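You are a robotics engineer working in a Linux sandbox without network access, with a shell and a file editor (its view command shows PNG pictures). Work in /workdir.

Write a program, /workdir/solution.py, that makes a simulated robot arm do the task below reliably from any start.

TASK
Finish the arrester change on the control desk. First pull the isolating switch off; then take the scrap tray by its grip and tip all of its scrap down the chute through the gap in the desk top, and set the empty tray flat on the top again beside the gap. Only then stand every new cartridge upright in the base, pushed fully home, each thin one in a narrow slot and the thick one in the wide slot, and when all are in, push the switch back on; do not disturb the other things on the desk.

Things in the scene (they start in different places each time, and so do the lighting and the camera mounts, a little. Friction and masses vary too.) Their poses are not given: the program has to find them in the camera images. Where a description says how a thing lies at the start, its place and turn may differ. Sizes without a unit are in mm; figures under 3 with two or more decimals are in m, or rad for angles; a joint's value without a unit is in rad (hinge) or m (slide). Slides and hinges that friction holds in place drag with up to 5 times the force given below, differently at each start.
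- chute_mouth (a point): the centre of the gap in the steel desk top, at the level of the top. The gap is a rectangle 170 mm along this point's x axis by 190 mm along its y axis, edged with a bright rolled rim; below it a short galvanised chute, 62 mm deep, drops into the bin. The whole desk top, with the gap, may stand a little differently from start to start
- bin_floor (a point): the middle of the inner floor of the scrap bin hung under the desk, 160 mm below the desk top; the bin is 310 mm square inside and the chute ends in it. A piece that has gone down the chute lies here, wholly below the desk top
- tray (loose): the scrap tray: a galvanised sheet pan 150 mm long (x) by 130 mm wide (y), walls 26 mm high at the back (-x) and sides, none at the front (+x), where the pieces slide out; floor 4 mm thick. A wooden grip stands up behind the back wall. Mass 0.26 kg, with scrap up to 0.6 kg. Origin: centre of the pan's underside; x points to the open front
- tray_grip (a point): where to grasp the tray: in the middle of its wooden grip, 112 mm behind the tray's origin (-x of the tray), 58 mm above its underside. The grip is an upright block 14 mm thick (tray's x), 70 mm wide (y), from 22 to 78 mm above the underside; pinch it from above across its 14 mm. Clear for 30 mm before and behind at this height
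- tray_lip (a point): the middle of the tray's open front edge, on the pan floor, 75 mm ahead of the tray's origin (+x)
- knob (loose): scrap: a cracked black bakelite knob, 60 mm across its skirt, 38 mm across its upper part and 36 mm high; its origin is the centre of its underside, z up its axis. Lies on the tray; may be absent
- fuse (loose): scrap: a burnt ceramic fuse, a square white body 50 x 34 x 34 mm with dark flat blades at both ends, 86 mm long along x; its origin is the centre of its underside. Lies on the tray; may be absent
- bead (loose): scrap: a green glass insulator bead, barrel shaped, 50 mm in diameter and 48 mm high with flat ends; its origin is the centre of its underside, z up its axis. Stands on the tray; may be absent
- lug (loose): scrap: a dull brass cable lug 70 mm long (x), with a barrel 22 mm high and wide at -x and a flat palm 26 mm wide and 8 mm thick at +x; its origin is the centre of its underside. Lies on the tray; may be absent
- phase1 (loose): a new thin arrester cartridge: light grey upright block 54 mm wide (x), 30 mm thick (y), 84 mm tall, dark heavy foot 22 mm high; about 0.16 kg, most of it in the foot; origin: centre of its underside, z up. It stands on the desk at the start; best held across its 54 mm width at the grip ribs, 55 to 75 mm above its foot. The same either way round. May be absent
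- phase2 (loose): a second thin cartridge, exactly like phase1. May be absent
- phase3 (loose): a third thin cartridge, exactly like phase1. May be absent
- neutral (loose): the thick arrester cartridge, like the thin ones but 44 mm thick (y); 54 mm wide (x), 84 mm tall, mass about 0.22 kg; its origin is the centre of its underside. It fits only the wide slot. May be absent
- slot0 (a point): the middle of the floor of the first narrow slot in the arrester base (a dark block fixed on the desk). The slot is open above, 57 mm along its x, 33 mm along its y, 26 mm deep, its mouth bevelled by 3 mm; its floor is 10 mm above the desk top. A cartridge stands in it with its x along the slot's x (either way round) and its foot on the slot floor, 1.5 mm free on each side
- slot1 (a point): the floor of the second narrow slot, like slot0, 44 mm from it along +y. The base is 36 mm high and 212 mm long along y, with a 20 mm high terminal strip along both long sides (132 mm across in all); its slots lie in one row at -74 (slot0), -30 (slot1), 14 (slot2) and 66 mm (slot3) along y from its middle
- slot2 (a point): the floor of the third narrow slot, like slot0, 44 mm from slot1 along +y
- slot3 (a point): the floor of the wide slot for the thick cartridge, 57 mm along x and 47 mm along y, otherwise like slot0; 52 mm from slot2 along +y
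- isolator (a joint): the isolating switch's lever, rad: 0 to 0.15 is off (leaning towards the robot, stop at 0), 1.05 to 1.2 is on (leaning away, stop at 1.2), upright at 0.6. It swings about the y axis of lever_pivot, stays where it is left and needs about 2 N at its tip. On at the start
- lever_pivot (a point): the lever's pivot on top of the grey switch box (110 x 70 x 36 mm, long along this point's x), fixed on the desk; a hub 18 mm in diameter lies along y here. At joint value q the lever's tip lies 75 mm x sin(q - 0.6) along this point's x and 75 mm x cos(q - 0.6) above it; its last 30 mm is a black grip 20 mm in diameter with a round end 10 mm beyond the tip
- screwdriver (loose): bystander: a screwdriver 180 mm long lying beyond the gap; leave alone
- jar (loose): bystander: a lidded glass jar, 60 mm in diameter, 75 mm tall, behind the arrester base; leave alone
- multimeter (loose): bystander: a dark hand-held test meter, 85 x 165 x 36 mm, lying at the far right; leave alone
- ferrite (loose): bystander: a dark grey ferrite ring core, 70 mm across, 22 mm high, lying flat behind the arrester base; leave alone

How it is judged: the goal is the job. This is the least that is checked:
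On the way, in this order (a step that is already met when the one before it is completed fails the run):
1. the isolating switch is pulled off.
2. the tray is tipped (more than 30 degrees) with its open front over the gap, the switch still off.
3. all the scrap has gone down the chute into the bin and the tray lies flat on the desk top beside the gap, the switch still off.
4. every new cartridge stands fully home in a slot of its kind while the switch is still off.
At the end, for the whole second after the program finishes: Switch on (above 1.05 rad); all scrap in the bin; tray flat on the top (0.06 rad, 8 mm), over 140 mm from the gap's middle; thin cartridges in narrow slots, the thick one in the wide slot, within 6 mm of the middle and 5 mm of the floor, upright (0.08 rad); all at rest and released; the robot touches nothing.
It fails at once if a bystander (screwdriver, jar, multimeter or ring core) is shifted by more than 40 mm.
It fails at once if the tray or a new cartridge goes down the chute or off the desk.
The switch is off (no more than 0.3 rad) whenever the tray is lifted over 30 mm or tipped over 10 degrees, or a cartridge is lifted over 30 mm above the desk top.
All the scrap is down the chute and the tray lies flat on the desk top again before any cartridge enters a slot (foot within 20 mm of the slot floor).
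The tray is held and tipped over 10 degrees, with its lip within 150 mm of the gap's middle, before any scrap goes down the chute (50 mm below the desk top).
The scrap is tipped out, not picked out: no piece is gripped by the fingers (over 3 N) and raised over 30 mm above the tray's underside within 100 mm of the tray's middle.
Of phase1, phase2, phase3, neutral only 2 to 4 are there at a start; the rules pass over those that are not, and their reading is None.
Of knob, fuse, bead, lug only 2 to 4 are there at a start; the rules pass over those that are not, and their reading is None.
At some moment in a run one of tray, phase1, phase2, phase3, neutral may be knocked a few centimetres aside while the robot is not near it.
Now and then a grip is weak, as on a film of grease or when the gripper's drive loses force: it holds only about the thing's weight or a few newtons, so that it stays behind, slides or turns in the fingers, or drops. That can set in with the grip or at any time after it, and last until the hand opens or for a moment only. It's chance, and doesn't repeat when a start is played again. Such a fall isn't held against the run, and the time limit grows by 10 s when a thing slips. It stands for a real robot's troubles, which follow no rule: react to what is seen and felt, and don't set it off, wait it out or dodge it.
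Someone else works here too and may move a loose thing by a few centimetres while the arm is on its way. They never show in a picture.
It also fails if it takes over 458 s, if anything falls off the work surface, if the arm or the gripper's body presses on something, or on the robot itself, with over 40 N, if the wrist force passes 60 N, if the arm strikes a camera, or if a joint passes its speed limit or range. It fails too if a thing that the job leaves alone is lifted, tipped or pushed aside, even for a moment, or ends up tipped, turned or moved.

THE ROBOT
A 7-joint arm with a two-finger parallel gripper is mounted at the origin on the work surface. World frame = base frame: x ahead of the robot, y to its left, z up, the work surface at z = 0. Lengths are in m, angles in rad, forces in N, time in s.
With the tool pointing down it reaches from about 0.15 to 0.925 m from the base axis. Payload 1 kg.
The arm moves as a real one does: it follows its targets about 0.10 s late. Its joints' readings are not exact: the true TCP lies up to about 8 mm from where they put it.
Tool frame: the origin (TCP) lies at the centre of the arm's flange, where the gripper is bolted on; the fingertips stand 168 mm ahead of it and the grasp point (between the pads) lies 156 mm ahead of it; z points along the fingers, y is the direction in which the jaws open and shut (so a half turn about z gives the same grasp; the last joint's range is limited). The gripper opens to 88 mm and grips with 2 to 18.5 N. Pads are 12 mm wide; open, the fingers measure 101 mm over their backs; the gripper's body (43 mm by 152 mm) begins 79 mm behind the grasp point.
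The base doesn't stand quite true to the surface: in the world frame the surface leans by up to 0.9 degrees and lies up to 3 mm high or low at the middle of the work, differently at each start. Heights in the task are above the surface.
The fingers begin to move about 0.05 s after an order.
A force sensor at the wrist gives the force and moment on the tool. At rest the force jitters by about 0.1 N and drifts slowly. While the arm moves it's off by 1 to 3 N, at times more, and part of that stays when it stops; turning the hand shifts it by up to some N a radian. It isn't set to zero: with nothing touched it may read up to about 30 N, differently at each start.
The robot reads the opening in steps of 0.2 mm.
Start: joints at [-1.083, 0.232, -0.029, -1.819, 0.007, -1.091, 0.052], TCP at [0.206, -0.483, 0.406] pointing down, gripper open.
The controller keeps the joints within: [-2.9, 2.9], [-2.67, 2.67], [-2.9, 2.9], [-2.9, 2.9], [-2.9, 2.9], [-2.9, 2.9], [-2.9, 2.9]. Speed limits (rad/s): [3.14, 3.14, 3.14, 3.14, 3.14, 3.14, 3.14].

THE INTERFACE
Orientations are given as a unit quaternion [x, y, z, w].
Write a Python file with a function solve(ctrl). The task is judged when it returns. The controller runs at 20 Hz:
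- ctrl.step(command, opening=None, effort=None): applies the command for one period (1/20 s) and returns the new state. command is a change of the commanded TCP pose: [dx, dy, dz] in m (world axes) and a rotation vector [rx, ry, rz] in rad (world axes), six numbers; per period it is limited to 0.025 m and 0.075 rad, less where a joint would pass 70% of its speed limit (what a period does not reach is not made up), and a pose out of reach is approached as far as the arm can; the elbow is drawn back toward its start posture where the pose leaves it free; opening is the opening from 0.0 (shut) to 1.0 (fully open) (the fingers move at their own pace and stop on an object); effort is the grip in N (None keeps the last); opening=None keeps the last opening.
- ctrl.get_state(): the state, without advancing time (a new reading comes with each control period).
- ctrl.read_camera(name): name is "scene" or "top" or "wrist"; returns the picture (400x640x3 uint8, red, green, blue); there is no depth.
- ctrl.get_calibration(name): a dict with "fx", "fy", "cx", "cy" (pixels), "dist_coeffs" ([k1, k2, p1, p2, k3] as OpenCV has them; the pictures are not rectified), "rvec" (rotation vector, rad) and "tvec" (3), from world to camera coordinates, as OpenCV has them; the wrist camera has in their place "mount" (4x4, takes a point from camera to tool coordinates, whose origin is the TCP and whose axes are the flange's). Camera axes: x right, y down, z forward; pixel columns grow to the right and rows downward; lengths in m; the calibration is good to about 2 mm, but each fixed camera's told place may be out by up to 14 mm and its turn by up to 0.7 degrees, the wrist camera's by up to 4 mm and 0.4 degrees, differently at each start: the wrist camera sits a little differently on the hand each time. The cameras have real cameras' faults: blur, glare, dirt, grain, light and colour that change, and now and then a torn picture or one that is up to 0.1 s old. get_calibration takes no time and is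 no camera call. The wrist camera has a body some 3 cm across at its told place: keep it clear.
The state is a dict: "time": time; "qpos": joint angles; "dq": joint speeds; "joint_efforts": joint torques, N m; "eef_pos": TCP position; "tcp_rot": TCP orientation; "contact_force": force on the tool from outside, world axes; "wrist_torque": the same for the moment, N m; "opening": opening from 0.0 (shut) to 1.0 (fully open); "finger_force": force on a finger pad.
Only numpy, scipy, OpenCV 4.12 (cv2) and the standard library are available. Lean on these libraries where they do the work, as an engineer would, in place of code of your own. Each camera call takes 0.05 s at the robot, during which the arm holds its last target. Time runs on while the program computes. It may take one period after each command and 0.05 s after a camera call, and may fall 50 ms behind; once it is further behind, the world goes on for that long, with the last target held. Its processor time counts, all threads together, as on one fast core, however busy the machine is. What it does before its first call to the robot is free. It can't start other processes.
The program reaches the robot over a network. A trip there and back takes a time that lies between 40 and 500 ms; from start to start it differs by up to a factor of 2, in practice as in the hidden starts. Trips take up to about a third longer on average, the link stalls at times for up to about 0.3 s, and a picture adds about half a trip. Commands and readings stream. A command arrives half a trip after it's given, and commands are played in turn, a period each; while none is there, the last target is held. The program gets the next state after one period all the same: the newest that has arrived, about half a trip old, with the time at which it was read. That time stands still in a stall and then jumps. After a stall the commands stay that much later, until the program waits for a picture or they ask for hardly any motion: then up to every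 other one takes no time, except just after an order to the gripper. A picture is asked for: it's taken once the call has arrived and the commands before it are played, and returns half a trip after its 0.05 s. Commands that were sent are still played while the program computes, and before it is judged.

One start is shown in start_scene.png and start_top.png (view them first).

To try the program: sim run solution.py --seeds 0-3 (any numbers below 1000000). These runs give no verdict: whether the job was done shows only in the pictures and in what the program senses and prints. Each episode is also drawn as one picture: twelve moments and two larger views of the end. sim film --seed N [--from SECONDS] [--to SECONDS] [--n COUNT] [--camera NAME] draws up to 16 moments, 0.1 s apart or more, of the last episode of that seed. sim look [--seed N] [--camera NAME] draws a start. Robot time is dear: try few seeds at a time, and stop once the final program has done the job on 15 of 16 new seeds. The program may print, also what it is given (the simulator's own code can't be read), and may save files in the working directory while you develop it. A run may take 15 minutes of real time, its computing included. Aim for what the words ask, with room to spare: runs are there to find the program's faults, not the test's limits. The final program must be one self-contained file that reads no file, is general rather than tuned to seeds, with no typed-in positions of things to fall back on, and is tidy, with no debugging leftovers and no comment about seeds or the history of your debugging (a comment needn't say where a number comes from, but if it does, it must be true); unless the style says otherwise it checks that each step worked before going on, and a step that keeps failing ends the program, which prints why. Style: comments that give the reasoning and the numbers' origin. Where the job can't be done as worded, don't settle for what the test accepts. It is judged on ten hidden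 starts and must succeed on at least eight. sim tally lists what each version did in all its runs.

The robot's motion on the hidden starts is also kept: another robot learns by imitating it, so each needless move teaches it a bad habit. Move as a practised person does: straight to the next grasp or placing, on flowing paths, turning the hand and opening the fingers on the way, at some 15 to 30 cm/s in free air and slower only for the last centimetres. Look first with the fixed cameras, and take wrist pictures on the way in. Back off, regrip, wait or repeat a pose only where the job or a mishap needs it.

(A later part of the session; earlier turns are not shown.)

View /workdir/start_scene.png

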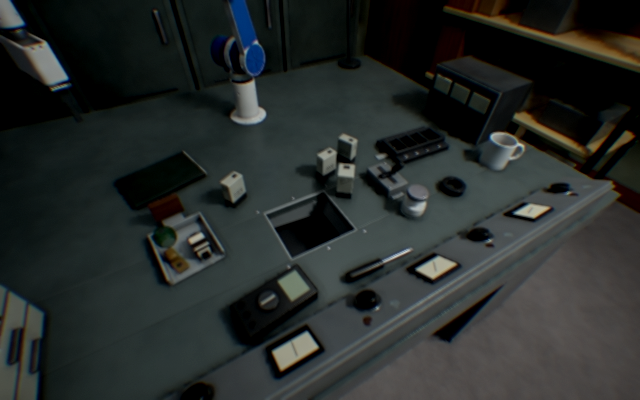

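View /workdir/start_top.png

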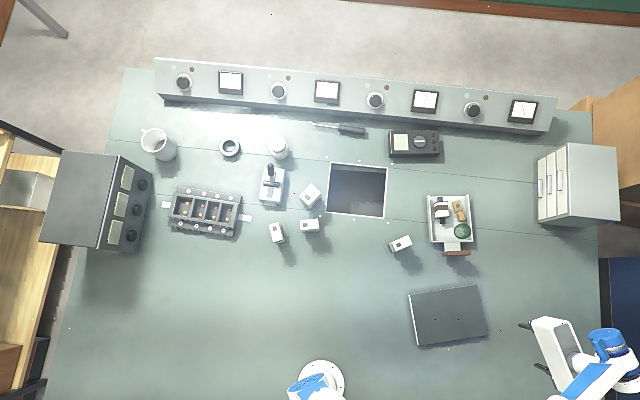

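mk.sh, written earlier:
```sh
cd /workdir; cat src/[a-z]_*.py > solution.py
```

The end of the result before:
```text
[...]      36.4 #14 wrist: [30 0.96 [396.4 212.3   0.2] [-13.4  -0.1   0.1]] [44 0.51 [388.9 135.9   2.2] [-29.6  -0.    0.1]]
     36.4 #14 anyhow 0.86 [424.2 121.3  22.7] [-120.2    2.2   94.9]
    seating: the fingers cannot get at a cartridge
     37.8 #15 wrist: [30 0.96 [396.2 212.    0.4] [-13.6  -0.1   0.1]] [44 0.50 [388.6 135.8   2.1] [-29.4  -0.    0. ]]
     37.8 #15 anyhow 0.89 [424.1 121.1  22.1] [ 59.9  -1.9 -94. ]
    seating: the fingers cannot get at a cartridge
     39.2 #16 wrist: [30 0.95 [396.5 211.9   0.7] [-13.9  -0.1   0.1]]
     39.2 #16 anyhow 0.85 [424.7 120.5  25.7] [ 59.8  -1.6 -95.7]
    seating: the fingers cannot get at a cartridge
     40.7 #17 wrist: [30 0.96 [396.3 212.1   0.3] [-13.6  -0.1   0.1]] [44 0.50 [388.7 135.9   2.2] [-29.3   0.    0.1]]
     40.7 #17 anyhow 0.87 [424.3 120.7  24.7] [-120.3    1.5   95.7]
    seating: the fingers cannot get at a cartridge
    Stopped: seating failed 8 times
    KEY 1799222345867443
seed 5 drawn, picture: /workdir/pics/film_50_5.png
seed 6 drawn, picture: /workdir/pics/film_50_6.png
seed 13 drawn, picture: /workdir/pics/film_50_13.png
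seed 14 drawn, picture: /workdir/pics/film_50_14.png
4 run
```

```bash
cd /workdir; python3 dev/show.py 5 20 21 22 23 25 26 27 28 29; cp pics/a.png pics/a1.png;  python3 dev/show.py 6 4 5 6 12 18 19; cp pics/a.png pics/a2.png; python3 dev/show.py 14 8 10 11 12; python3 dev/plot.py 14 26 30.5 2; grep -A14 'seed 6: ran' dev/last.log
```

View /workdir/pics/a1.png

View /workdir/pics/a2.png

View /workdir/pics/a.png

```text
26.22 [433.7 104.1  66.3] [-57.4  -0.    0. ] F [ 0.3 -0.   0.4] M [ 3.1 -6.8 -1. ] op 54.0 ff 5.9 
26.31 [433.7 104.1  66.3] [-57.4  -0.    0. ] F [-0.1  0.   0.4] M [ 5.1 -7.5 -1.7] op 54.0 ff 5.7 
26.43 [433.7 104.1  66.4] [-57.4  -0.    0. ] F [0.1 0.1 0.4] M [ 4.6 -6.6 -2.1] op 54.0 ff 5.6 
26.53 [433.6 104.1  66.3] [-57.4  -0.    0. ] F [0.3 0.3 0.3] M [  5.5 -12.2  -1.3] op 54.0 ff 5.6 
26.62 [432.6 103.8  66.8] [-57.4   0.   -0.2] F [ 0.8  0.6 -0.6] M [ 3.1 -7.6 -2.5] op 54.0 ff 5.6 
28.12 [433.4 104.1  80.7] [-57.4  -0.   -0. ] F [-0.3 -0.1 -0.7] M [ 0.1  1.9 -1.5] op 54.0 ff 5.6 
28.23 [433.4 104.1  80.7] [-57.4  -0.   -0. ] F [-0.2 -0.2 -0.7] M [ 1.6  2.6 -2.2] op 54.0 ff 5.6 
28.28 [433.4 104.1  80.7] [-57.4  -0.   -0. ] F [-0.2 -0.  -0.7] M [ 1.   1.6 -2.1] op 54.0 ff 5.6 
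28.43 [433.5 104.1  80.7] [-57.4  -0.   -0. ] F [-0.2 -0.1 -0.7] M [-0.   2.1 -2.5] op 54.0 ff 5.6 
28.52 [433.4 104.   80.7] [-57.4  -0.   -0. ] F [-0.3 -0.1 -0.6] M [ 1.8  1.5 -2.7] op 54.0 ff 5.6 
28.61 [433.5 104.   80.7] [-57.4  -0.   -0. ] F [-0.2 -0.2 -0.6] M [ 2.5  2.9 -1.2] op 54.0 ff 5.6 ORDER 0.84
28.71 [433.5 104.   80.7] [-57.4  -0.1  -0. ] F [-0.   0.1 -0.6] M [ 2.4  2.7 -1.2] op 54.0 ff 5.6 ORDER 0.65
28.76 [433.5 103.9  80.7] [-57.4  -0.1  -0. ] F [-0.2 -0.1 -0.8] M [ 2.5  3.  -1.9] op 54.0 ff 5.6 
28.83 [433.5 103.9  80.7] [-57.4  -0.1  -0. ] F [-0.1 -0.  -0.5] M [ 2.8  2.2 -1.8] op 54.0 ff 5.6 ORDER 0.00
28.83 [433.5 103.9  80.7] [-57.4  -0.1  -0. ] F [-0.1 -0.  -0.5] M [ 2.8  2.2 -1.8] op 54.0 ff 5.6 
29.12 [433.8 103.9  80.7] [-57.4  -0.1   0. ] F [ 0.2 -0.1 -0.3] M [-0.6  0.8 -1.7] op 61.8 ff 0.0 
29.23 [433.8 104.   80.7] [-57.4  -0.1   0. ] F [-0.1 -0.5 -0.3] M [-0.6  0.5 -2.3] op 58.1 ff 0.0 
29.30 [433.8 104.   80.7] [-57.4  -0.    0. ] F [ 0.1 -0.4 -0.2] M [-0.5  0.3 -2.7] op 57.6 ff 0.0 
29.41 [433.8 104.   80.7] [-57.4  -0.    0. ] F [ 0.2 -0.1 -0.5] M [-0.9  1.4 -3. ] op 57.4 ff 0.0 
29.52 [432.8 103.7  82. ] [-57.4  -0.   -0.1] F [-0.  -0.2 -2.4] M [-0.8  0.2 -2.4] op 53.7 ff 18.5 
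29.60 [432.1 103.5  85.8] [-57.4   0.   -0.2] F [-0.2 -0.4 -1.7] M [-0.8  1.1 -2.9] op 53.7 ff 18.5 
29.66 [432.4 103.6  91.3] [-57.4   0.   -0.2] F [ 0.5  1.1 -2.1] M [  6.6 -11.7  -2.2] op 53.7 ff 18.5 
29.82 [433.3 104.5 113.3] [-57.4   0.   -0. ] F [ 0.5  0.5 -2.1] M [-0.  -0.2 -2. ] op 53.7 ff 17.3 
29.92 [433.7 104.6 127.1] [-57.4  -0.    0.1] F [-0.5 -0.4 -1.7] M [ 0.2 -1.2 -0.9] op 53.7 ff 17.3 
30.01 [434.  104.5 136. ] [-57.4  -0.    0.1] F [-0.4  0.3 -2.2] M [-0.2 -0.5 -1.9] op 53.7 ff 17.3 
30.12 [433.8 104.2 140.3] [-57.4  -0.    0.1] F [-0.3  0.1 -1.8] M [-0.9 -1.1  0.1] op 53.7 ff 17.3 
30.16 [433.6 104.1 140.6] [-57.4  -0.    0.1] F [ 0.3 -0.1 -1.7] M [-0.9  0.5 -2.9] op 53.7 ff 17.3 ORDER 1.00
30.21 [433.3 104.  140.6] [-57.4  -0.   -0. ] F [-0.1 -0.1 -1.7] M [-1.2  0.6 -1.2] op 53.7 ff 17.3 
30.32 [432.8 103.9 142. ] [-57.4   0.   -0.1] F [-0.1 -0.  -2.2] M [-0.5 -0.4 -1.8] op 53.7 ff 17.3 
30.43 [432.7 103.9 148.2] [-57.4   0.   -0.2] F [-0.4 -0.7 -1.5] M [-0.2  1.  -2.5] op 53.7 ff 17.3 
seed 6: ran (70.99 s, 7.68 s of it while the program computed)
  peaks (forces smoothed over 0.04 s; joint_speed as a share of its limit): {'wrist_N': 15.21, 'joint_speed': 0.42}; upsets: ['tray knocked at 30.5 s']
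  printed:
      0.4 #0 gap 0.87 [606.8 -62.8   0. ] [1.2 0.  0. ]
      0.4 #0 base 0.71 [537.4 383.6   0. ] [6.3 0.  0. ]
      0.4 #0 switch 0.77 [610.1 105.6   0. ] [-15.5   0.    0. ]
      0.4 #0 tray 0.76 [ 452.5 -289.2    0. ] [158.9   0.    0. ]
      0.4 #0 top: [30 0.91 [381. 286.]] [44 0.91 [ 411. -140.]] [30 0.85 [459.  -5.]] [30 0.84 [492.  70.]]
      1.3 #1 fingers 0.9 [-1.5  2.1 -3.1] [-0. -0. -0.]
      5.3 #2 switch 0.79 [613.2 104.1   5. ] [-16.5  -0.   -0. ] [ 3.1 -1.5  5. ]
      5.3 #2 lever 1.2 0.9 0.8
      8.8 #3 lever 0.0 0.69 0.6
     12.0 #4 tray 0.53 [ 429.  -278.7    7.6] [157.7  -0.    0. ] [-26.5  12.    2.5]
     15.6 #5 tray 0.78 [ 455.3 -290.5    6.1] [158.9  -0.    0. ] [-0.2  0.2  1. ]
    emptying the tray: the tray is not where it was
```

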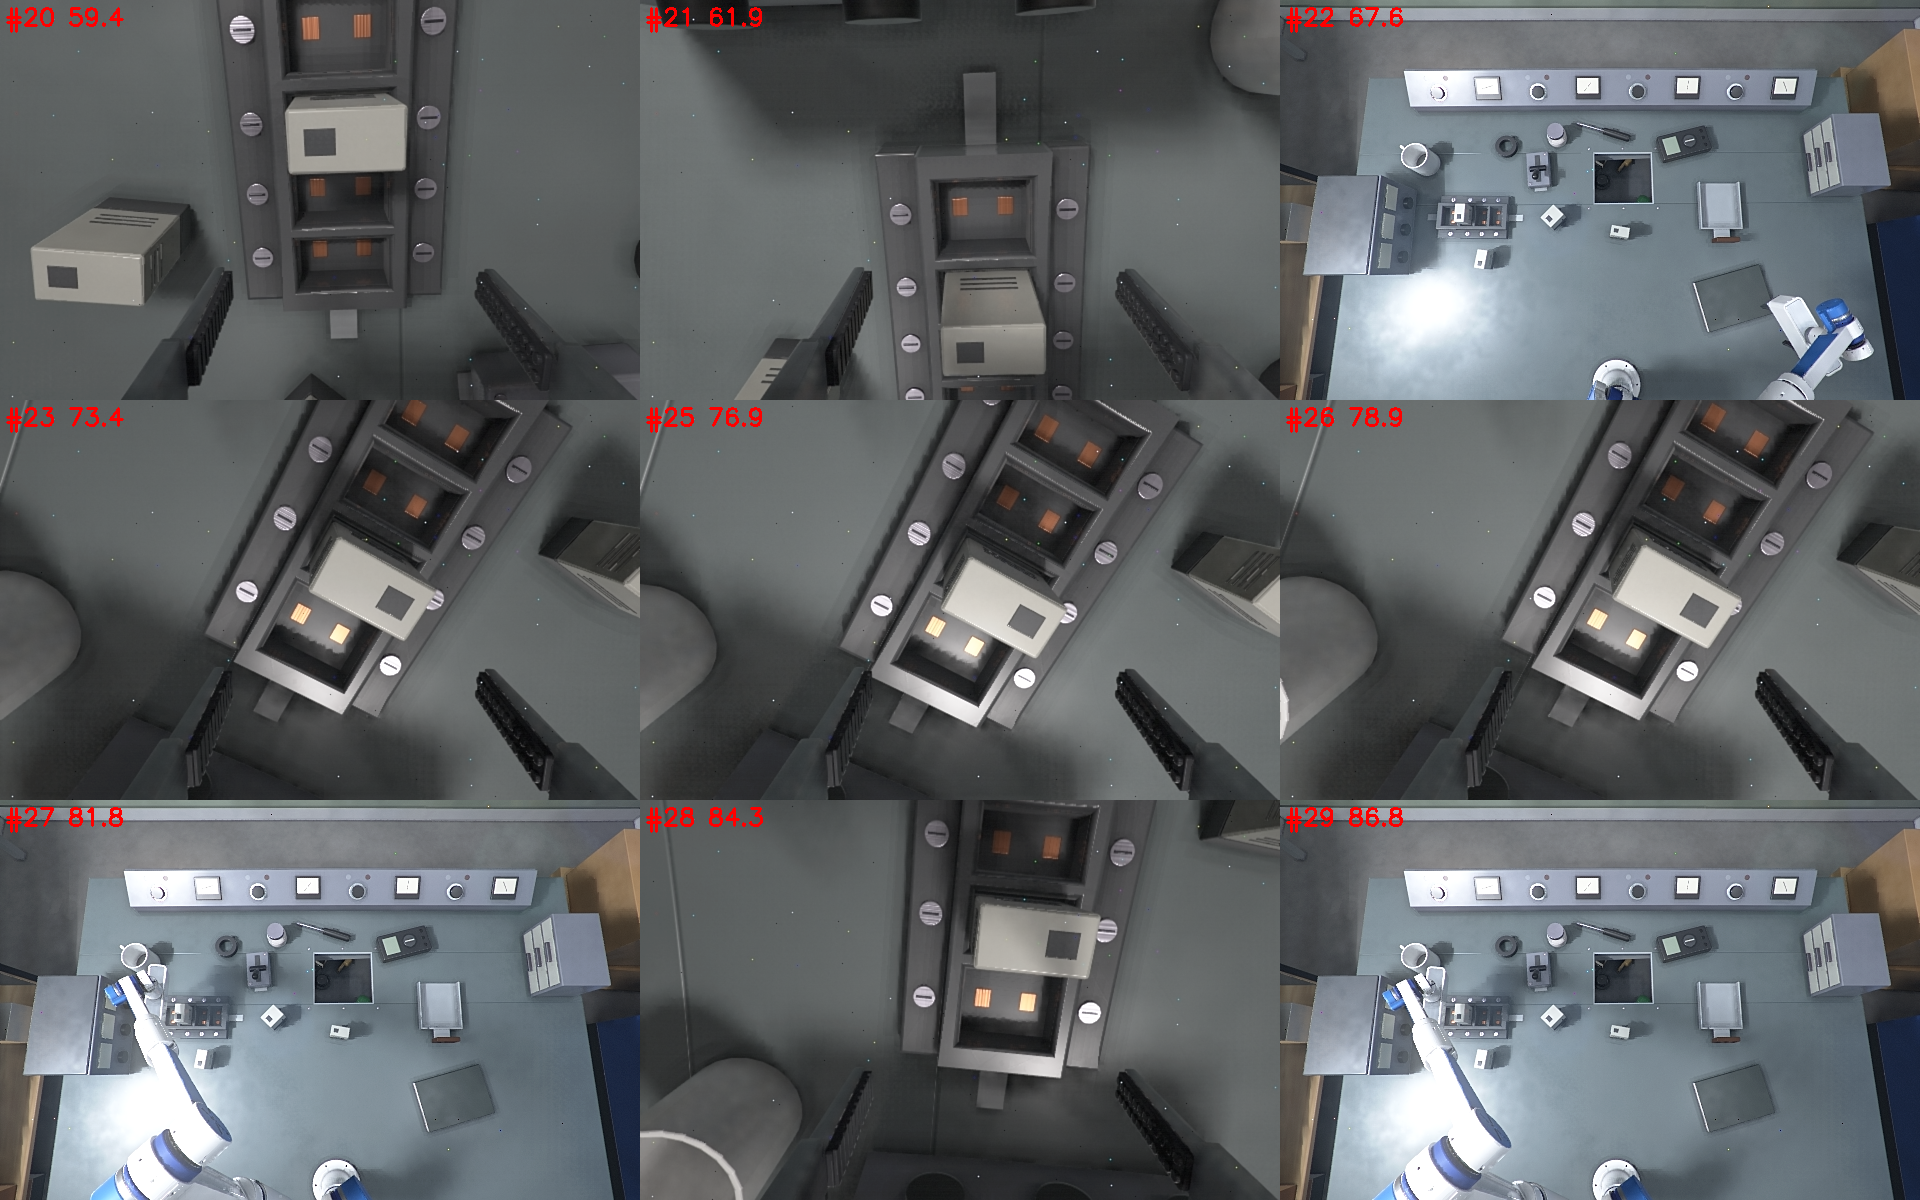

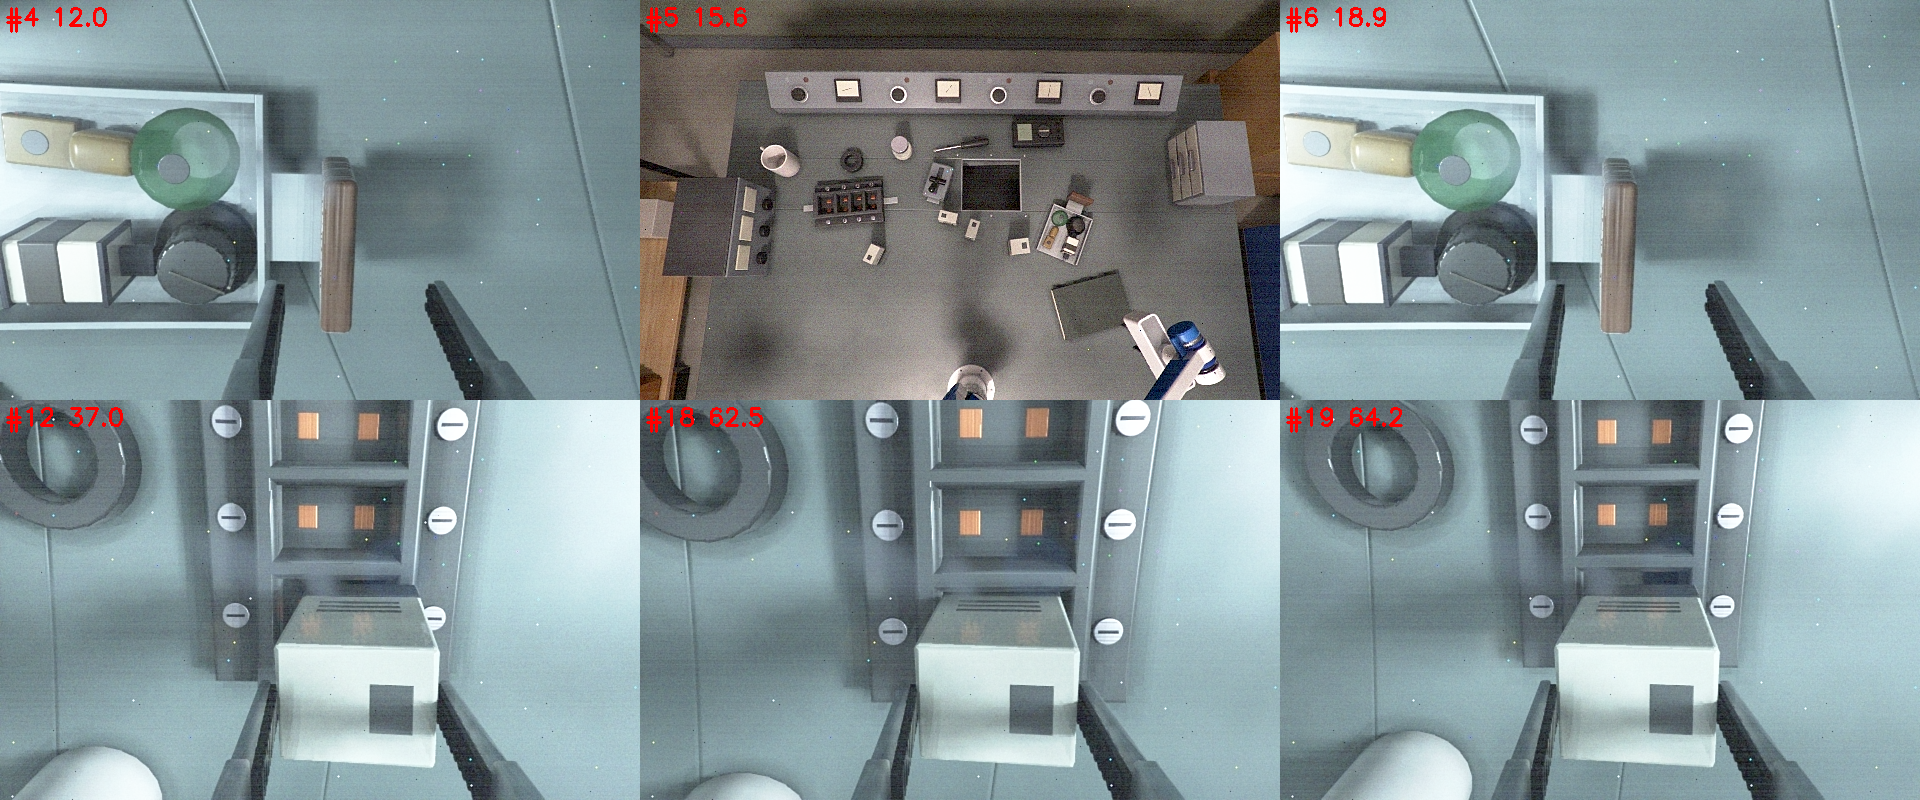

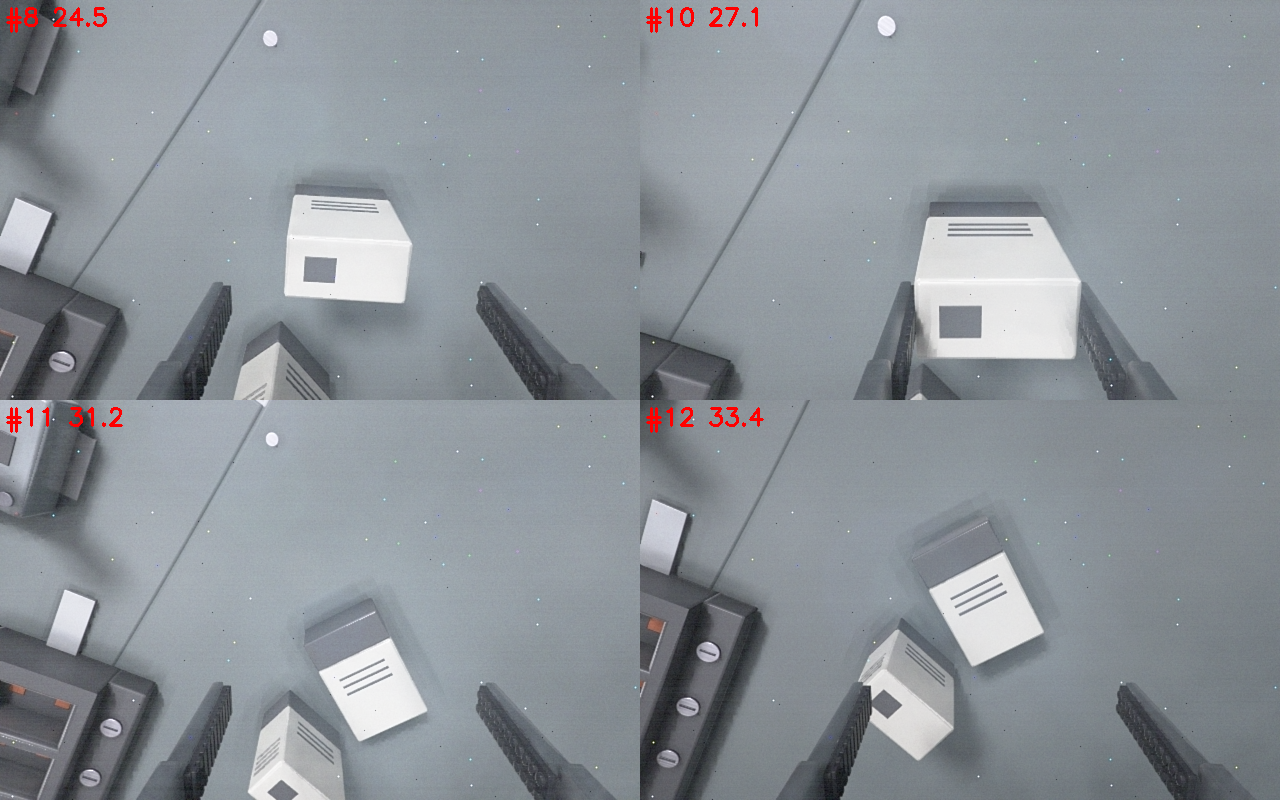

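```bash
cd /workdir; python3 dev/plot.py 12 36.3 37.3 1 | cut -c1-130; python3 dev/plot.py 12 14 16.3 2| cut -c1-130; python3 dev/plot.py 13 50.9 51.8 1| cut -c1-130
```

```text
36.33 [457.4 125.8 188.8] [-60.9  -0.1   0.2] F [-0.1  1.2 -2.6] M [ 0.1 -2.  -2.7] op 53.7 ff 18.5 
36.33 [457.4 125.8 188.8] [-60.9  -0.1   0.2] F [-0.1  1.2 -2.6] M [ 0.1 -2.  -2.7] op 53.7 ff 18.5 
36.33 [457.4 125.8 188.8] [-60.9  -0.1   0.2] F [-0.1  1.2 -2.6] M [ 0.1 -2.  -2.7] op 53.7 ff 18.5 
36.33 [457.4 125.8 188.8] [-60.9  -0.1   0.2] F [-0.1  1.2 -2.6] M [ 0.1 -2.  -2.7] op 53.7 ff 18.5 
36.54 [459.5 181.1 198.3] [-65.5  -0.1   0.2] F [-0.3  0.1 -0.8] M [-0.6 -1.4 -1.9] op 53.7 ff 18.5 
36.59 [460.1 194.4 200.5] [-66.6  -0.1   0.2] F [ 1.1 -1.1 -3.2] M [ 0.5 -2.6 -1.2] op 53.7 ff 18.5 
36.65 [460.8 210.  202.7] [-67.9  -0.1   0.2] F [-0.2  0.8 -1.3] M [ 0.8 -3.1 -2. ] op 53.7 ff 18.5 
36.70 [461.4 223.2 204.1] [-68.8  -0.    0.3] F [ 1.6  1.4 -1.1] M [11.1 -3.5 -1.1] op 53.7 ff 18.5 
36.77 [461.7 234.1 204.7] [-69.3   0.    0.3] F [ 0.3  1.3 -0.9] M [ 8.9 -3.2 -0.5] op 53.7 ff 18.5 
36.82 [461.5 238.8 204.6] [-70.2  -0.1   0.2] F [ 0.2 -0.5 -0.3] M [-14.8   3.1  -1.6] op 53.7 ff 18.5 
36.87 [462.1 247.6 203.9] [-71.2  -0.1   0.2] F [-0.7 -1.1 -1. ] M [-6.   1.9 -0.4] op 53.7 ff 15.2 
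36.90 [462.7 255.5 203.1] [-71.9  -0.1   0.2] F [ 0.4 -0.5 -0.1] M [-1.2 -5.4 -2. ] op 53.7 ff 10.7 
36.95 [463.2 268.3 200.7] [-72.9  -0.    0.2] F [-0.9  0.  -1.7] M [ 0.5 -3.7 -0.9] op 53.7 ff 18.5 
37.01 [463.9 283.6 196.5] [-74.   -0.    0.2] F [-1.1  0.5 -0.3] M [ 2.2 -4.1 -1.1] op 53.7 ff 18.5 
37.06 [464.2 296.5 192.1] [-75.   -0.    0.2] F [0.2 0.6 0.3] M [ 2.2 -4.7 -0.2] op 53.7 ff 18.5 
37.11 [464.6 309.1 187.3] [-76.1  -0.    0.2] F [ 0.1  1.5 -1.1] M [ 2.  -4.1 -0.9] op 53.7 ff 18.5 
37.12 [464.7 313.3 185.6] [-76.4  -0.    0.2] F [ 0.4  1.1 -1.3] M [ 1.9 -2.1  0.4] op 53.7 ff 18.5 
14.00 [ 602.5 -350.3  102.3] [108.6   0.2  -0.2] F [0.7 0.6 0.2] M [ -0.6 -13.1 -55.7] op 50.1 ff 0.0 
14.12 [ 601.5 -350.1   84.5] [108.7   0.1  -0.1] F [1.2 0.4 0.5] M [ -2.  -10.9 -57. ] op 50.1 ff 0.0 
14.17 [ 601.3 -349.9   77.6] [108.7   0.   -0. ] F [ 0.6  0.4 -0.1] M [ -1.8 -12.7 -55.1] op 50.1 ff 0.0 ORDER 0.00
14.22 [ 601.2 -349.8   71.5] [108.7  -0.   -0. ] F [ 1.8  0.2 -0. ] M [ -1.  -11.6 -54.7] op 50.1 ff 0.0 
14.97 [ 601.2 -349.5   57.7] [108.7   0.   -0.1] F [-0.7  0.3  0.6] M [ 14.3 -11.1 -55.9] op 13.9 ff 18.5 
15.09 [ 601.2 -349.6   57.7] [108.7   0.   -0.1] F [-0.6  0.3  0.5] M [ 11.7 -11.5 -56.1] op 13.9 ff 18.5 
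15.19 [ 601.3 -349.6   57.8] [108.7   0.   -0.1] F [-0.6  0.4  0.1] M [ 10.2 -10.9 -56.8] op 13.9 ff 18.5 
15.28 [ 601.3 -349.7   57.7] [108.7   0.   -0.1] F [-0.7 -0.   0.1] M [ 10.1 -10.3 -57.3] op 13.9 ff 18.5 
15.38 [ 601.4 -349.7   57.8] [108.7   0.   -0.1] F [-0.1  0.4 -1.7] M [ 12.  -21.5 -57. ] op 13.9 ff 18.5 
15.47 [ 601.4 -349.7   58.4] [108.7  -0.   -0. ] F [ 1.1  0.5 -2.2] M [  4.8 -39.1 -58. ] op 13.9 ff 18.5 
15.57 [ 601.2 -349.4   63.8] [108.7  -0.1   0. ] F [ 0.8  0.4 -3.1] M [  6.7 -40.9 -57.2] op 13.9 ff 18.5 
15.67 [ 601.1 -349.6   76.1] [108.7  -0.1   0. ] F [-0.  -0.5 -1.1] M [  5.  -34.5 -57.4] op 13.9 ff 18.5 
15.74 [ 601.4 -350.7   85.8] [108.7   0.1  -0. ] F [-0.5  0.  -1.4] M [ -2.1  -5.1 -56.5] op 13.9 ff 18.5 
15.85 [ 601.1 -350.1   94. ] [108.7   0.   -0. ] F [ 0.4  0.2 -2.5] M [  0.5 -22.  -55.2] op 13.7 ff 18.5 
16.00 [ 602.  -350.5  116.8] [108.7   0.1  -0.1] F [1.3 0.7 0.7] M [ -2.  -13.5 -55.4] op 1.1 ff 0.0 
16.07 [ 602.1 -350.6  128.5] [108.7   0.2  -0.1] F [0.2 0.6 0.2] M [ -0.5 -11.6 -54.7] op 0.4 ff 0.0 
16.12 [ 602.2 -350.5  135.6] [108.5   0.2  -0.1] F [ 0.2 -0.4  0.3] M [ -2.4 -12.4 -55.1] op 0.4 ff 0.0 ORDER 0.57
16.18 [ 602.7 -350.4  142.1] [108.1   0.2  -0.1] F [ 0.  -0.2  0.1] M [ -2.2 -12.6 -55.6] op 0.4 ff 0.0 
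16.29 [ 605.9 -350.   153.1] [105.8   0.2  -0.2] F [-0.  -0.3  0.4] M [ -0.8 -11.7 -56. ] op 0.4 ff 0.0 
51.33 [392.3 210.9  69.9] [85.6 -0.   0. ] F [ 1.6 -0.4  0.5] M [-22.8  -4.5   8.6] op 54.0 ff 8.3 
51.38 [392.3 210.9  69.9] [85.6 -0.   0. ] F [ 1.6 -0.3  0.5] M [-24.2  -4.    9.6] op 54.0 ff 8.0 
51.42 [392.3 210.9  69.9] [85.6 -0.   0. ] F [ 1.7 -0.4  0.5] M [-23.5  -4.    9. ] op 54.0 ff 7.9 
51.47 [392.3 210.9  69.9] [85.6 -0.   0. ] F [ 1.5 -0.4  0.5] M [-22.9  -4.9   9.3] op 54.0 ff 7.9 
51.51 [392.3 210.9  69.9] [85.6 -0.   0. ] F [ 1.5 -0.3  0.6] M [-23.9  -3.9   9.3] op 54.0 ff 7.9 
51.56 [392.3 210.9  69.9] [85.6 -0.   0. ] F [ 1.5 -0.3  0.4] M [-24.6  -5.6   8.4] op 54.0 ff 7.9 
51.61 [392.3 210.9  69.9] [85.6 -0.   0. ] F [ 1.6 -0.4  0.6] M [-25.   -5.2   8.1] op 54.0 ff 7.9 
51.64 [392.3 210.9  69.9] [85.6 -0.   0. ] F [ 1.7 -0.4  0.6] M [-25.3  -4.6   9.2] op 54.0 ff 7.9 
51.69 [392.3 210.9  69.9] [85.6 -0.   0. ] F [ 1.3 -0.3  0.7] M [-25.4  -4.1   8. ] op 54.0 ff 7.9 
51.77 [392.3 210.9  69.9] [85.6 -0.   0. ] F [ 1.7 -0.5  0.5] M [-24.1  -5.7   9.5] op 54.0 ff 7.9
```

```bash
cd /workdir/dev; python3 - <<'E'
from off import *
for s in (0,4,5,7,8,9,10,11,12,13,14):
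    r=run(s)
    print(s,[(round(p[2]['opening']*88),round(p[2]['finger_force']),round(r['steps'][p[3]+1][3]['finger_force'])) for p in r['pics'][1:] if p[0]=='top'])
E
```

```text
0 [(25, 0, 18), (54, 18, 18), (54, 18, 18)]
4 [(15, 0, 18), (54, 18, 18), (54, 19, 19)]
5 [(16, 1, 18), (54, 18, 18), (54, 18, 18), (54, 18, 18), (54, 18, 18), (88, 0, 0), (39, 0, 0), (40, 0, 0)]
7 [(24, 0, 18), (54, 18, 18), (54, 18, 18), (54, 18, 18)]
8 [(14, 19, 19), (54, 18, 18), (61, 0, 18), (54, 18, 18)]
9 [(19, 0, 18), (54, 18, 18), (54, 18, 19)]
10 [(14, 18, 18), (54, 18, 18), (54, 18, 18)]
11 [(22, 0, 18), (54, 18, 18), (54, 18, 18)]
12 [(14, 18, 18), (14, 18, 18), (54, 19, 18), (54, 18, 18)]
13 [(14, 19, 18), (54, 18, 18), (54, 18, 18), (54, 18, 18), (54, 18, 8), (54, 18, 19)]
14 [(16, 1, 18), (54, 18, 6)]
```

```bash
cd /workdir; python3 - <<'E'
import sys; sys.path.insert(0,'dev')
from ed import *
# ---- vision: nothing outside the picture counts
between(V,'def slopes(image):','class Lens','''def slopes(image):
    """An image's gradient, and the slope below which an edge cannot be told from grain."""
    slope = cv2.merge([cv2.Sobel(image, cv2.CV_32F, *order, scale=1 / 8) for order in ((1, 0), (0, 1))])
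    sample = np.linalg.norm(slope[::3, ::3], axis=2)
    grain = np.median(np.r_[sample[~np.isnan(sample)], 0])
    return cv2.patchNaNs(slope, 0), max(0.014, 2.5 * grain)


''')
sub(V,'''rows run along world x from `corner`, columns along y."""''','''rows run along world x from `corner`, columns along y; NaN where unseen."""''')
sub(V,'''        return cv2.warpPerspective(source,''','''        source[~self.usable] = np.nan
        return cv2.warpPerspective(source,''')
sub(V,'''    def hidden(self, points, boxes=()):''','''    def tones(self, points):
        return cv2.remap(self.channels[GREY], self.project(points).astype(np.float32)[None], None, cv2.INTER_LINEAR)[0]

    def hidden(self, points, boxes=()):''')
between(V,'        for T, box in [*self.blocked','    def facing','''        for T, box in [*self.blocked, *boxes]:
            hidden |= self.behind(points, T, box)
        return hidden

    def behind(self, points, T, box):
        origin = apply(inv(T), points)
        ray = apply(inv(T), self.camera[:3, 3]) - origin + 1e-9
        crossings = (box[:, None] - origin) / ray
        enter, leave = crossings.min(0).max(1), crossings.max(0).min(1)
        return (enter < leave) & (leave > 0.01) & (enter < 1)

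''')
sub(V,'''1.7 * cell / reach), 2, 0.015)
    return best_of([refine(view, model, p.pose, slack) for p in peaks])''','''1.7 * cell / reach), count, 0.015)
    return best_of([refine(view, model, T, slack) for T in [near] + [p.pose for p in peaks]])''')
sub(V,'radius, turn, cell, slack=STANDING):','radius, turn, cell, slack=STANDING, count=1):')
sub(J,'radius, turn, 0.004)\n','radius, turn, 0.004, count=4)\n')
sub(J,'desk.switch, 0.035, 0.1, 0.002)','desk.switch, 0.035, 0.1, 0.002, count=2)')
# ---- desk
sub(D,'''    pixels = view.project(apply(T, np.array(window + plain) * MM)).astype(np.float32)
    tones = cv2.remap(view.channels[GREY], pixels[None], None, cv2.INTER_LINEAR)[0]
''','''    tones = view.tones(apply(T, np.array(window + plain) * MM))
''')
between(D,'def find_fallen','class Desk:','''def resting(tip, thickness):
    """The pose of a cartridge turned by the rotation vector `tip` that touches z = 0 with its middle above the origin."""
    centred = rigid(tip) @ pose(z=-HEIGHT / 2)
    return pose(z=-apply(centred, corners_of(block(0, 0, 0, 84, 54, thickness)))[:, 2].min()) @ centred


def could_be_cartridge(view, T, thickness, others):
    """The body must look lighter than the foot, and must not be a known cartridge over again."""
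    def sides(heights):
        spots = [(face * depth + across * half * share + height * Z) * MM
                 for face, depth, across, half in ((X, 27, Y, thickness / 2), (Y, thickness / 2, X, 27))
                 for share in (-0.6, 0, 0.6) for height in heights]
        spots = apply(T, np.vstack([spots, np.multiply(spots, (-1, -1, 1))]))
        return spots[~view.hidden(spots, [(T, block(0, 0, 0, 84, 52, thickness - 2))])]

    body, foot = sides((54, 64, 74)), sides((6, 11, 16))
    if len(body) < 4 or len(foot) >= 4 and np.median(view.tones(body)) < np.median(view.tones(foot)) + 0.3:
        return False
    beyond = body + (body - view.camera[:3, 3])
    return all(view.behind(beyond, c.pose, c.box).mean() < 0.4 for c in others)


def find_fallen(view, thickness, near, radius, others):
    """Looks for a cartridge in any attitude, on the desk or propped on something up to 36 mm high."""
    model = FALLEN_CARTRIDGE[thickness]
    tips = [0 * X, np.pi * X] + [sign * angle * axis for axis in (X, Y) for angle in (0.45, 1.0, np.pi / 2) for sign in (-1, 1)]
    search = Search(view, near[:2] - radius, near[:2] + radius, 0.003, near[2], reach=0.06)
    peaks = []
    for tip, lift in itertools.product(tips, (0.0, 0.016, 0.034)):
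        attitudes = [pose(z=lift) @ turn @ resting(tip, thickness) for turn in turns(0, 2 * np.pi - 0.26, 0.27)]
        peaks += [(peak, lift) for peak in search.peaks(model, attitudes, 4, 0.02, sides=True)
                  if could_be_cartridge(view, peak.pose, thickness, others)]
    matches = [Match(None, 0.0)]
    for peak, lift in sorted(peaks, key=lambda p: -p[0].score)[:25]:
        matches.append(refine(view, model, peak.pose, ANYHOW, (8, 6, 4, 2)))
        vertical = np.abs(peak.pose[2, :3])
        if lift == 0 and vertical.max() > 0.99:
            # One picture leaves the distance vague, so lying flat on the desk gets the benefit of the doubt.
            flat = refine(view, model, peak.pose, np.r_[0.005 + 0.2 * vertical, 0.01 - 0.008 * vertical], (8, 6, 4, 2))
            matches.append(Match(flat.pose, flat.score + 0.05))
    return best_of(m for m in matches if m.pose is None or could_be_cartridge(view, m.pose, thickness, others))


''')
sub(D,'''        self.handled = False          # once it has been gripped it is certainly real
''','''        self.handled = False          # once it has been gripped it is certainly real
        self.put_off = 0              # how often the fingers could not get at it
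''')
sub(D,'''    def update_from_wrist(self, view, around):
        search = Search(view, around[:2] - 0.11, around[:2] + 0.11, 0.002''','''    def update_from_wrist(self, view, around, radius):
        search = Search(view, around[:2] - radius, around[:2] + radius, 0.002''')
sub(D,'''                    same = match.score > (0.5 if distance < 0.015 and not cartridge.handled else sure) and distance < 0.15
''','''                    same = (match.score > (0.5 if distance < 0.015 and not cartridge.handled else sure)
                            and (distance < 0.15 or cartridge.handled))
''')
# ---- arm
between(A,'    def catch_up(self):','    def picture','''    @property
    def there(self):
        return np.all(np.abs(self.lag) < (0.004,) * 3 + (0.02,) * 3)

    def catch_up(self):
        """The controller drops motion that its joints cannot make. Call with the arm at rest and free."""
        if not self.there:
            log("CATCH UP", np.round(self.lag, 3))
            self.stance = self.stance - self.lag

    def wait(self):
        """Holds until the late readings show the arm where it was sent."""
        for _ in range(LATEST):
            if self.there:
                return
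            self.hold(1)
        self.catch_up()

''')
sub(A,'STROKE = 88 * MM\n','LATEST = 20                           # periods by which the readings may trail a command, stalls included\nSTROKE = 88 * MM\n')
# ---- paths
between(F,'def room_for_hand','def clear_heights','''def room_for_hand(desk, bulks, hand, opening):
    """The hand's least clearance from the desk and the things on it."""
    fingers = [underside(b, 0.007) for b in finger_blocks(opening)]
    points = apply(hand, np.vstack([*fingers, HAND_OUTLINE]))
    return min(points[:, 2].min() - desk.height, *(np.maximum(b.distance(points), points[:, 2] - b.top).min() for b in bulks))


''')
# ---- job
between(J,'    def weak(self, effort=FIRM):','    def press_alarm','''    def weak(self):
        return self.arm.state["finger_force"] < 0.75 * FIRM

    def grip_alarm(self, width, force_too=True):
        """Three bad readings in a row; the first after closing may still show the fingers on their way."""
        bad = set()

        def alarm():
            if self.holds(width) and not (force_too and self.weak()):
                bad.clear()
            else:
                bad.add(self.arm.state["time"])
            return len(bad) >= 3

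        return alarm

    def set_down(self, path, down, width):
        """Lowers a thing that may have slid in the fingers; returns False if it is gone. Shut, empty fingers
        would press on its top, so the readings are awaited 30 mm up, where it can no longer slide out.
        The grip is then eased, to let the pads slide down it if it hangs low."""
        arm = self.arm

        def gone():
            return arm.opening < width - 0.004

        if path or arm.stance[2] > down[2] + 0.03:
            arm.follow(path + [(raised(down, 0.03), NEAR)], gone)
            arm.wait()
        if gone():
            return False
        arm.jaws(0, 12)
        arm.follow([(raised(down, min(0.006, arm.stance[2] - down[2])), 0.06), (down, CONTACT)])
        arm.hold(2)
        return True

''')
sub(J,'''        if arm.opening > GRIP_THICKNESS - 0.004:                    # still between the fingers
            arm.follow(self.way_down(urgent=True), self.press_alarm(8))
''','''        if arm.opening > GRIP_THICKNESS - 0.004:                    # still between the fingers
            self.set_down(*self.way_down(urgent=True), GRIP_THICKNESS)
''')
sub(J,'''"""The path to the nearest clear place for the tray beside the gap; in urgency, to any clear place."""''','''"""The path to above the nearest clear place for the tray beside the gap, and the stance there.
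        In urgency any clear place will do."""''')
between(J,'        landing = [(raised(down, 0.006), NEAR)','    def lies_beside','''        if apart(desk.tray, now) < 0.005:
            return [], down
        stances = line(arm.stance, raised(down, 0.03), pivot=inv(self.grasp)[:3, 3])
        return route(desk, stances, apply(inv(self.grasp), TRAY_UNDERSIDE), TRAY, speed=0.24), down

''')
sub(J,'''        self.carry(self.way_down())
''','''        path, down = self.way_down()
        self.carry(path + [(raised(down, 0.006), NEAR), (raised(down, -0.002), CONTACT)])
''')
sub(J,'''        for aside, opening in itertools.product((0, 0.006, -0.006), (0.074, 0.066, 0.061)):''','''        bulks = self.desk.obstacles(cartridge)
        for aside, opening in itertools.product((0, 0.006, -0.006), (0.074, 0.066, 0.061)):''')
sub(J,'room_for_hand(self.desk, stance_pose(stance), opening, cartridge) > 0.002','room_for_hand(self.desk, bulks, stance_pose(stance), opening) > 0.002')
sub(J,'''                   + (-1 if c.handled else self.rib_grasp(c) is None))''','''                   + (-1 if c.handled else self.rib_grasp(c) is None) + 3 * c.put_off)''')
sub(J,'''            raise Mishap("a cartridge had to be stood up in the clear first")''','''            raise Mishap("a cartridge had to be put in the clear first")''')
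between(J,'        desk.update_from_wrist(view, cartridge.middle)','                if cartridge.handled:','''        desk.update_from_wrist(view, cartridge.middle, 0.17 if cartridge.handled else 0.11)
        if cartridge.doubt and not self.find_anyhow(view, cartridge, 0.12, 0.7):
            view = self.stand_aside()
            desk.update_from_top(view)
            if cartridge.doubt and not self.find_anyhow(view, cartridge, 0.22, 0.6):
''')
sub(J,'cartridge, radius, cell, least):','cartridge, radius, least):')
sub(J,'radius, cell, others)\n        log','radius, others)\n        log')
sub(J,'''    def pick(self, cartridge, stance, opening):''','''    def pick(self, cartridge, stance, opening, speed=NEAR):''')
sub(J,'path + [(stance, NEAR)], self.press_alarm(10)','path + [(stance, speed)], self.press_alarm(10)')
between(J,'''    def check_still_held(self''','    def insert(self','''    def lost(self, cartridge):
        """The hand was moving, so its place is only where to start looking."""
        cartridge.pose, cartridge.doubt = pose(*self.arm.hand[:2, 3], self.desk.height), KNOCK
        self.arm.jaws(STROKE)
        return Mishap("a cartridge slipped out of the fingers")

    def look_at_held(self, cartridge, settle):
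        view = self.arm.look(settle)
        if not self.holds(WIDTH):
            raise self.lost(cartridge)
        return view

    def bring_to_slot(self, cartridge, held):
        """The last 20 mm are straight down: a sideways stop leaves the arm swaying by a millimetre."""
        arm, desk = self.arm, self.desk
        mind_force = True
        for _ in range(6):
            goal = upright(desk.slot_pose(self.slot_for(cartridge))[:3, 3] + (FOOT_HOVER - held[2, 3]) * Z,
                           self.yaw_at_slot(cartridge, arm.stance[3])[1])
            # 50 mm straight up takes the fingers off a cartridge that stays behind without toppling it.
            rise = max(0.0, 0.05 - ((stance_pose(arm.stance) @ held)[2, 3] - desk.height))
            path = route(desk, line_past_gap(desk, arm.stance, raised(goal, 0.02)),
                         apply(held, underside(cartridge.box)), cartridge, rise) + [(goal, 0.1)]
            if arm.follow(path, self.grip_alarm(WIDTH, mind_force)):
                return held
            log("CARTRIDGE ALARM", show(arm.hand), round(arm.opening * 1e3, 1), arm.state["finger_force"])
            if not self.holds(WIDTH):
                raise self.lost(cartridge)
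            if not (self.weak() and self.regrip(cartridge, held)):
                # With no room below, the slot is as near a safe place as any.
                held = self.in_hand(self.look_at_held(cartridge, 2), cartridge, held)
                mind_force = not self.weak()
        raise Failure("the grip on a cartridge keeps giving way")

    def regrip(self, cartridge, held):
        """Stands the cartridge on the desk straight below, if there is room, and grips it afresh."""
        arm, desk = self.arm, self.desk
        now = stance_pose(arm.stance) @ held
        below = pose(*now[:2, 3], desk.height, yaw_of(now))
        if apart(below, cartridge.pose) < 0.01 and cartridge.pose[2, 3] < desk.height + 0.012:
            below[2, 3] = cartridge.pose[2, 3]                      # back where it was measured standing
        bulks, down = desk.obstacles(cartridge), stance_of(below @ inv(held), arm.stance[3])
        edge = apply(below, underside(cartridge.box, 0.01))
        if (min(b.distance(edge).min() for b in bulks + [Bulk(desk.gap, GAP_BOX)]) < 0.004
                or room_for_hand(desk, bulks, stance_pose(down), WIDTH + 0.008) < 0.001):
            return False
        print("seating: the grip is weak, taking it again")
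        if not self.set_down([], down, WIDTH):
            raise self.lost(cartridge)
        cartridge.pose = below
        arm.jaws(WIDTH + 0.008)
        arm.hold(5)
        desk.update_from_top(self.close(), cartridge)
        return True

''')
sub(J,'''            view = arm.look(4)
            self.check_still_held(cartridge)
''','''            view = self.look_at_held(cartridge, 4)
''')
sub(J,'''            if lean_of(held) > 0.25 or not 0.045 < -held[2, 3] < 0.085:
                self.put_down(cartridge, held)
''','''            # Held by its last 10 mm it rocks in the pads, and the camera no longer sees its foot.
            if lean_of(held) > 0.25 or not 0.045 < -held[2, 3] < HEIGHT - 0.01:
                self.put_down(cartridge, held, WIDTH, self.landing(cartridge, held, WIDTH, arm.stance, [0 * X]))
''')
sub(J,'''        view = arm.look(1)
        self.check_still_held(cartridge)
''','''        view = self.look_at_held(cartridge, 1)
''')
sub(J,'''        for _ in range(16):                                         # the readings are up to 0.8 s late
''','''        for _ in range(LATEST):
''')
between(J,'    def put_down(self','def do_job','''    def landing(self, cartridge, held, width, start, tips):
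        """The stance that lays the cartridge, held like this, in the clear in one of the attitudes `tips`."""
        bulks = self.desk.obstacles(cartridge)
        hands = [resting(tip, cartridge.thickness) @ inv(held) for tip in tips]
        hands = [turn @ hand for hand in hands if lean_of(hand) < 1.2 for turn in turns(0, 2 * np.pi - 0.5, 0.53)]
        for spot in self.clear_spots(cartridge)[:3] if hands else ():
            stances = [stance_of(pose(*spot) @ hand, start[3]) for hand in hands]
            for down in sorted(stances, key=lambda s: np.linalg.norm((s - start)[3:]) + np.linalg.norm(s[4:])):
                if (reachable(down) and room_for_hand(self.desk, bulks, stance_pose(down), width + 0.02) > 0.002
                        and all(map(reachable, line(start, down)[::4]))):
                    return down
        return None

    def put_down(self, cartridge, held, width, down):
        arm, desk = self.arm, self.desk
        if down is None:
            raise Failure("there is no room to put a cartridge down")
        body = np.vstack([apply(held, corners_of(cartridge.box)), HAND_OUTLINE])
        speed = 0.1 if lean_of(stance_pose(down)) > 0.3 else NEAR   # with the hand leaning, the wrist's joints turn fast
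        path = route(desk, line_past_gap(desk, arm.stance, raised(down, 0.03)), body, cartridge, 0.02, speed)
        if not self.set_down(path, down, width):
            raise self.lost(cartridge)
        cartridge.pose = stance_pose(down) @ held
        arm.jaws(width + 0.02)
        arm.hold(5)
        arm.follow([(stance_of(stance_pose(down) @ pose(z=0.06), down[3]), NEAR)])

    def odd_grasps(self, cartridge):
        """Yields (stance, opening, width) for every way of getting the fingers round the cartridge, easiest first."""
        desk, bulks = self.desk, self.desk.obstacles(cartridge)
        options = []
        for axis, side, slant in itertools.product(range(3), (-1, 1), np.arange(-5, 6) * 0.16):
            across, width = side * cartridge.pose[:3, axis], (WIDTH, cartridge.thickness * MM, HEIGHT)[axis]
            if abs(across[2]) > 0.65:
                continue
            attitude = rigid(Rotation.align_vectors([across, Z], [Y, Z], (np.inf, 1))[0].as_rotvec()) @ rigid(slant * Y)
            for height in (0.066, 0.052, 0.038) if axis < 2 else (HEIGHT / 2,):
                x, y, z = apply(cartridge.pose, height * Z)
                hand = pose(x, y, max(z, desk.height + 0.02)) @ attitude        # the fingertips stay off the desk
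                # A leaning wrist must keep away from the tall things behind the base and to its left.
                wrist = apply(hand, 0.2 * Z)
                if lean_of(hand) < 0.35 or wrist[0] < desk.gap[0, 3] and wrist[1] < desk.base[1, 3] + 0.08:
                    stance = stance_of(hand, np.arctan2(y, x))
                    awkward = (lean_of(hand) ** 2 + 0.1 * abs(stance[3] - self.arm.stance[3]) + 5 * (0.066 - height) + (axis == 2))
                    options += [(awkward + 20 * (0.02 - play), stance, min(width + play, STROKE), width) for play in (0.02, 0.01)]
        for _, stance, opening, width in sorted(options, key=lambda o: o[0]):
            if reachable(stance) and room_for_hand(desk, bulks, stance_pose(stance), opening) > 0.002:
                yield stance, opening, width

    def stand_clear(self, cartridge):
        """Takes a fallen or hemmed-in cartridge any way it can be had and stands it in the clear, the hand
        leaning one way to take it and the other to let go. Failing that, it is laid there for a second go."""
        grasps = list(self.odd_grasps(cartridge))
        lying = [sign * np.pi / 2 * axis for axis in (X, Y) for sign in (-1, 1)]

        def lean_to_stand(grasp):
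            return lean_of(inv(cartridge.pose) @ stance_pose(grasp[0]))

        def lean_shared(grasp):
            return lean_of(stance_pose(grasp[0])) ** 2 + lean_to_stand(grasp) ** 2 - 20 * (grasp[1] - grasp[2])

        for tips, choice in (([0 * X], sorted(grasps, key=lean_shared)), (lying, grasps)):
            for stance, opening, width in choice[:40]:
                down = self.landing(cartridge, inv(stance_pose(stance)) @ cartridge.pose, width, stance, tips)
                if down is not None:
                    log("stand clear", len(tips), np.round(stance, 2), np.round(down, 2), opening)
                    held = self.pick(cartridge, stance, opening, CONTACT)
                    self.arm.follow([(raised(stance_of(stance_pose(stance) @ pose(z=0.02), stance[3]), 0.015), 0.08)])
                    self.put_down(cartridge, held, width, down)
                    return
        cartridge.put_off += 1
        raise Mishap("the fingers cannot get at a cartridge")


''')
sub(J,'retry(cartridges.seat_next, 8,','retry(cartridges.seat_next, 12,')
E
sh dev/mk.sh; cd dev; cat > t8.py <<'E'
from off import *
class C: 
    def __init__(s,T,t=30): s.pose=T; s.box=block(0,0,0,84,54,t)
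def go(s,i,near,others,rad=0.12,top=False):
    r=run(s)
    a=Arm(Fake(r,i)); v=a.look_from_top() if top else a.look(0)
    if not top: v.blocked+=[(c.pose,c.box) for c in others]
    t=time.process_time(); m=find_fallen(v,30,np.array(near)*1e-3,rad,others); print(s,i,round(m.score,2),m.score and show(m.pose),round(time.process_time()-t,2))
seat=C(P(496.4,430.6,9.6,-1.7)@pose(0,.014,.01))
go(5,11,(397,6,2),[C(P(437,-20,0,78))])
for i in (20,21,23,26,28): go(5,i,(470,400,6),[seat])
go(5,22,(470,400,3),[seat,C(P(483,178,0,0),44)],0.22,True)
go(13,11,(533,360,6),[])
for i in (11,12,15): go(14,i,(433,104,2),[C(P(396,212,0,-13.5))])
r=run(6); v,a=wview(r,4); m=find_near(v,TRAY,P(455.5,-290.7,5,158.9),KNOCK,0.7,0.004,count=4); print(m.score,show(m.pose))
m=find_near(v,TRAY,P(475.5,-260.7,5,150),KNOCK,0.7,0.004,count=4); print(m.score,show(m.pose))
E
python3 t8.py
```

```text
5 11 0.81 [398.3 -14.1  16.8] [ 50.1   0.  -90. ] 1.89
5 20 0.78 [366.1 385.6   7. ] [171.1  -0.1  -0.1] 1.71
5 21 0.45 [465.4 521.2  47.7] [ 76.4 -58.2  -1.1] 1.58
5 23 0.68 [512.6 512.3  49.9] [-1.   1.1 24.8] 1.69
5 26 0.57 [510.5 520.7  13.8] [178.9  -1.7 -55.5] 1.77
Traceback (most recent call last):
  File "/workdir/dev/t8.py", line 11, in <module>
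    for i in (20,21,23,26,28): go(5,i,(470,400,6),[seat])
                               ~~^^^^^^^^^^^^^^^^^^^^^^^^
  File "/workdir/dev/t8.py", line 8, in go
    t=time.process_time(); m=find_fallen(v,30,np.array(near)*1e-3,rad,others); print(s,i,round(m.score,2),m.score and show(m.pose),round(time.process_time()-t,2))
                             ~~~~~~~~~~~^^^^^^^^^^^^^^^^^^^^^^^^^^^^^^^^^^^^^
  File "/workdir/solution.py", line 727, in find_fallen
    peaks += [(peak, lift) for peak in search.peaks(model, attitudes, 4, 0.02, sides=True)
                                       ~~~~~~~~~~~~^^^^^^^^^^^^^^^^^^^^^^^^^^^^^^^^^^^^^^^
  File "/workdir/solution.py", line 394, in peaks
    scores = self.scores(model, attitude, sides)
  File "/workdir/solution.py", line 388, in scores
    return total * np.float32(1 / (255 * len(index)))
                              ~~^~~~~~~~~~~~~~~~~~~~
ZeroDivisionError: division by zero
```

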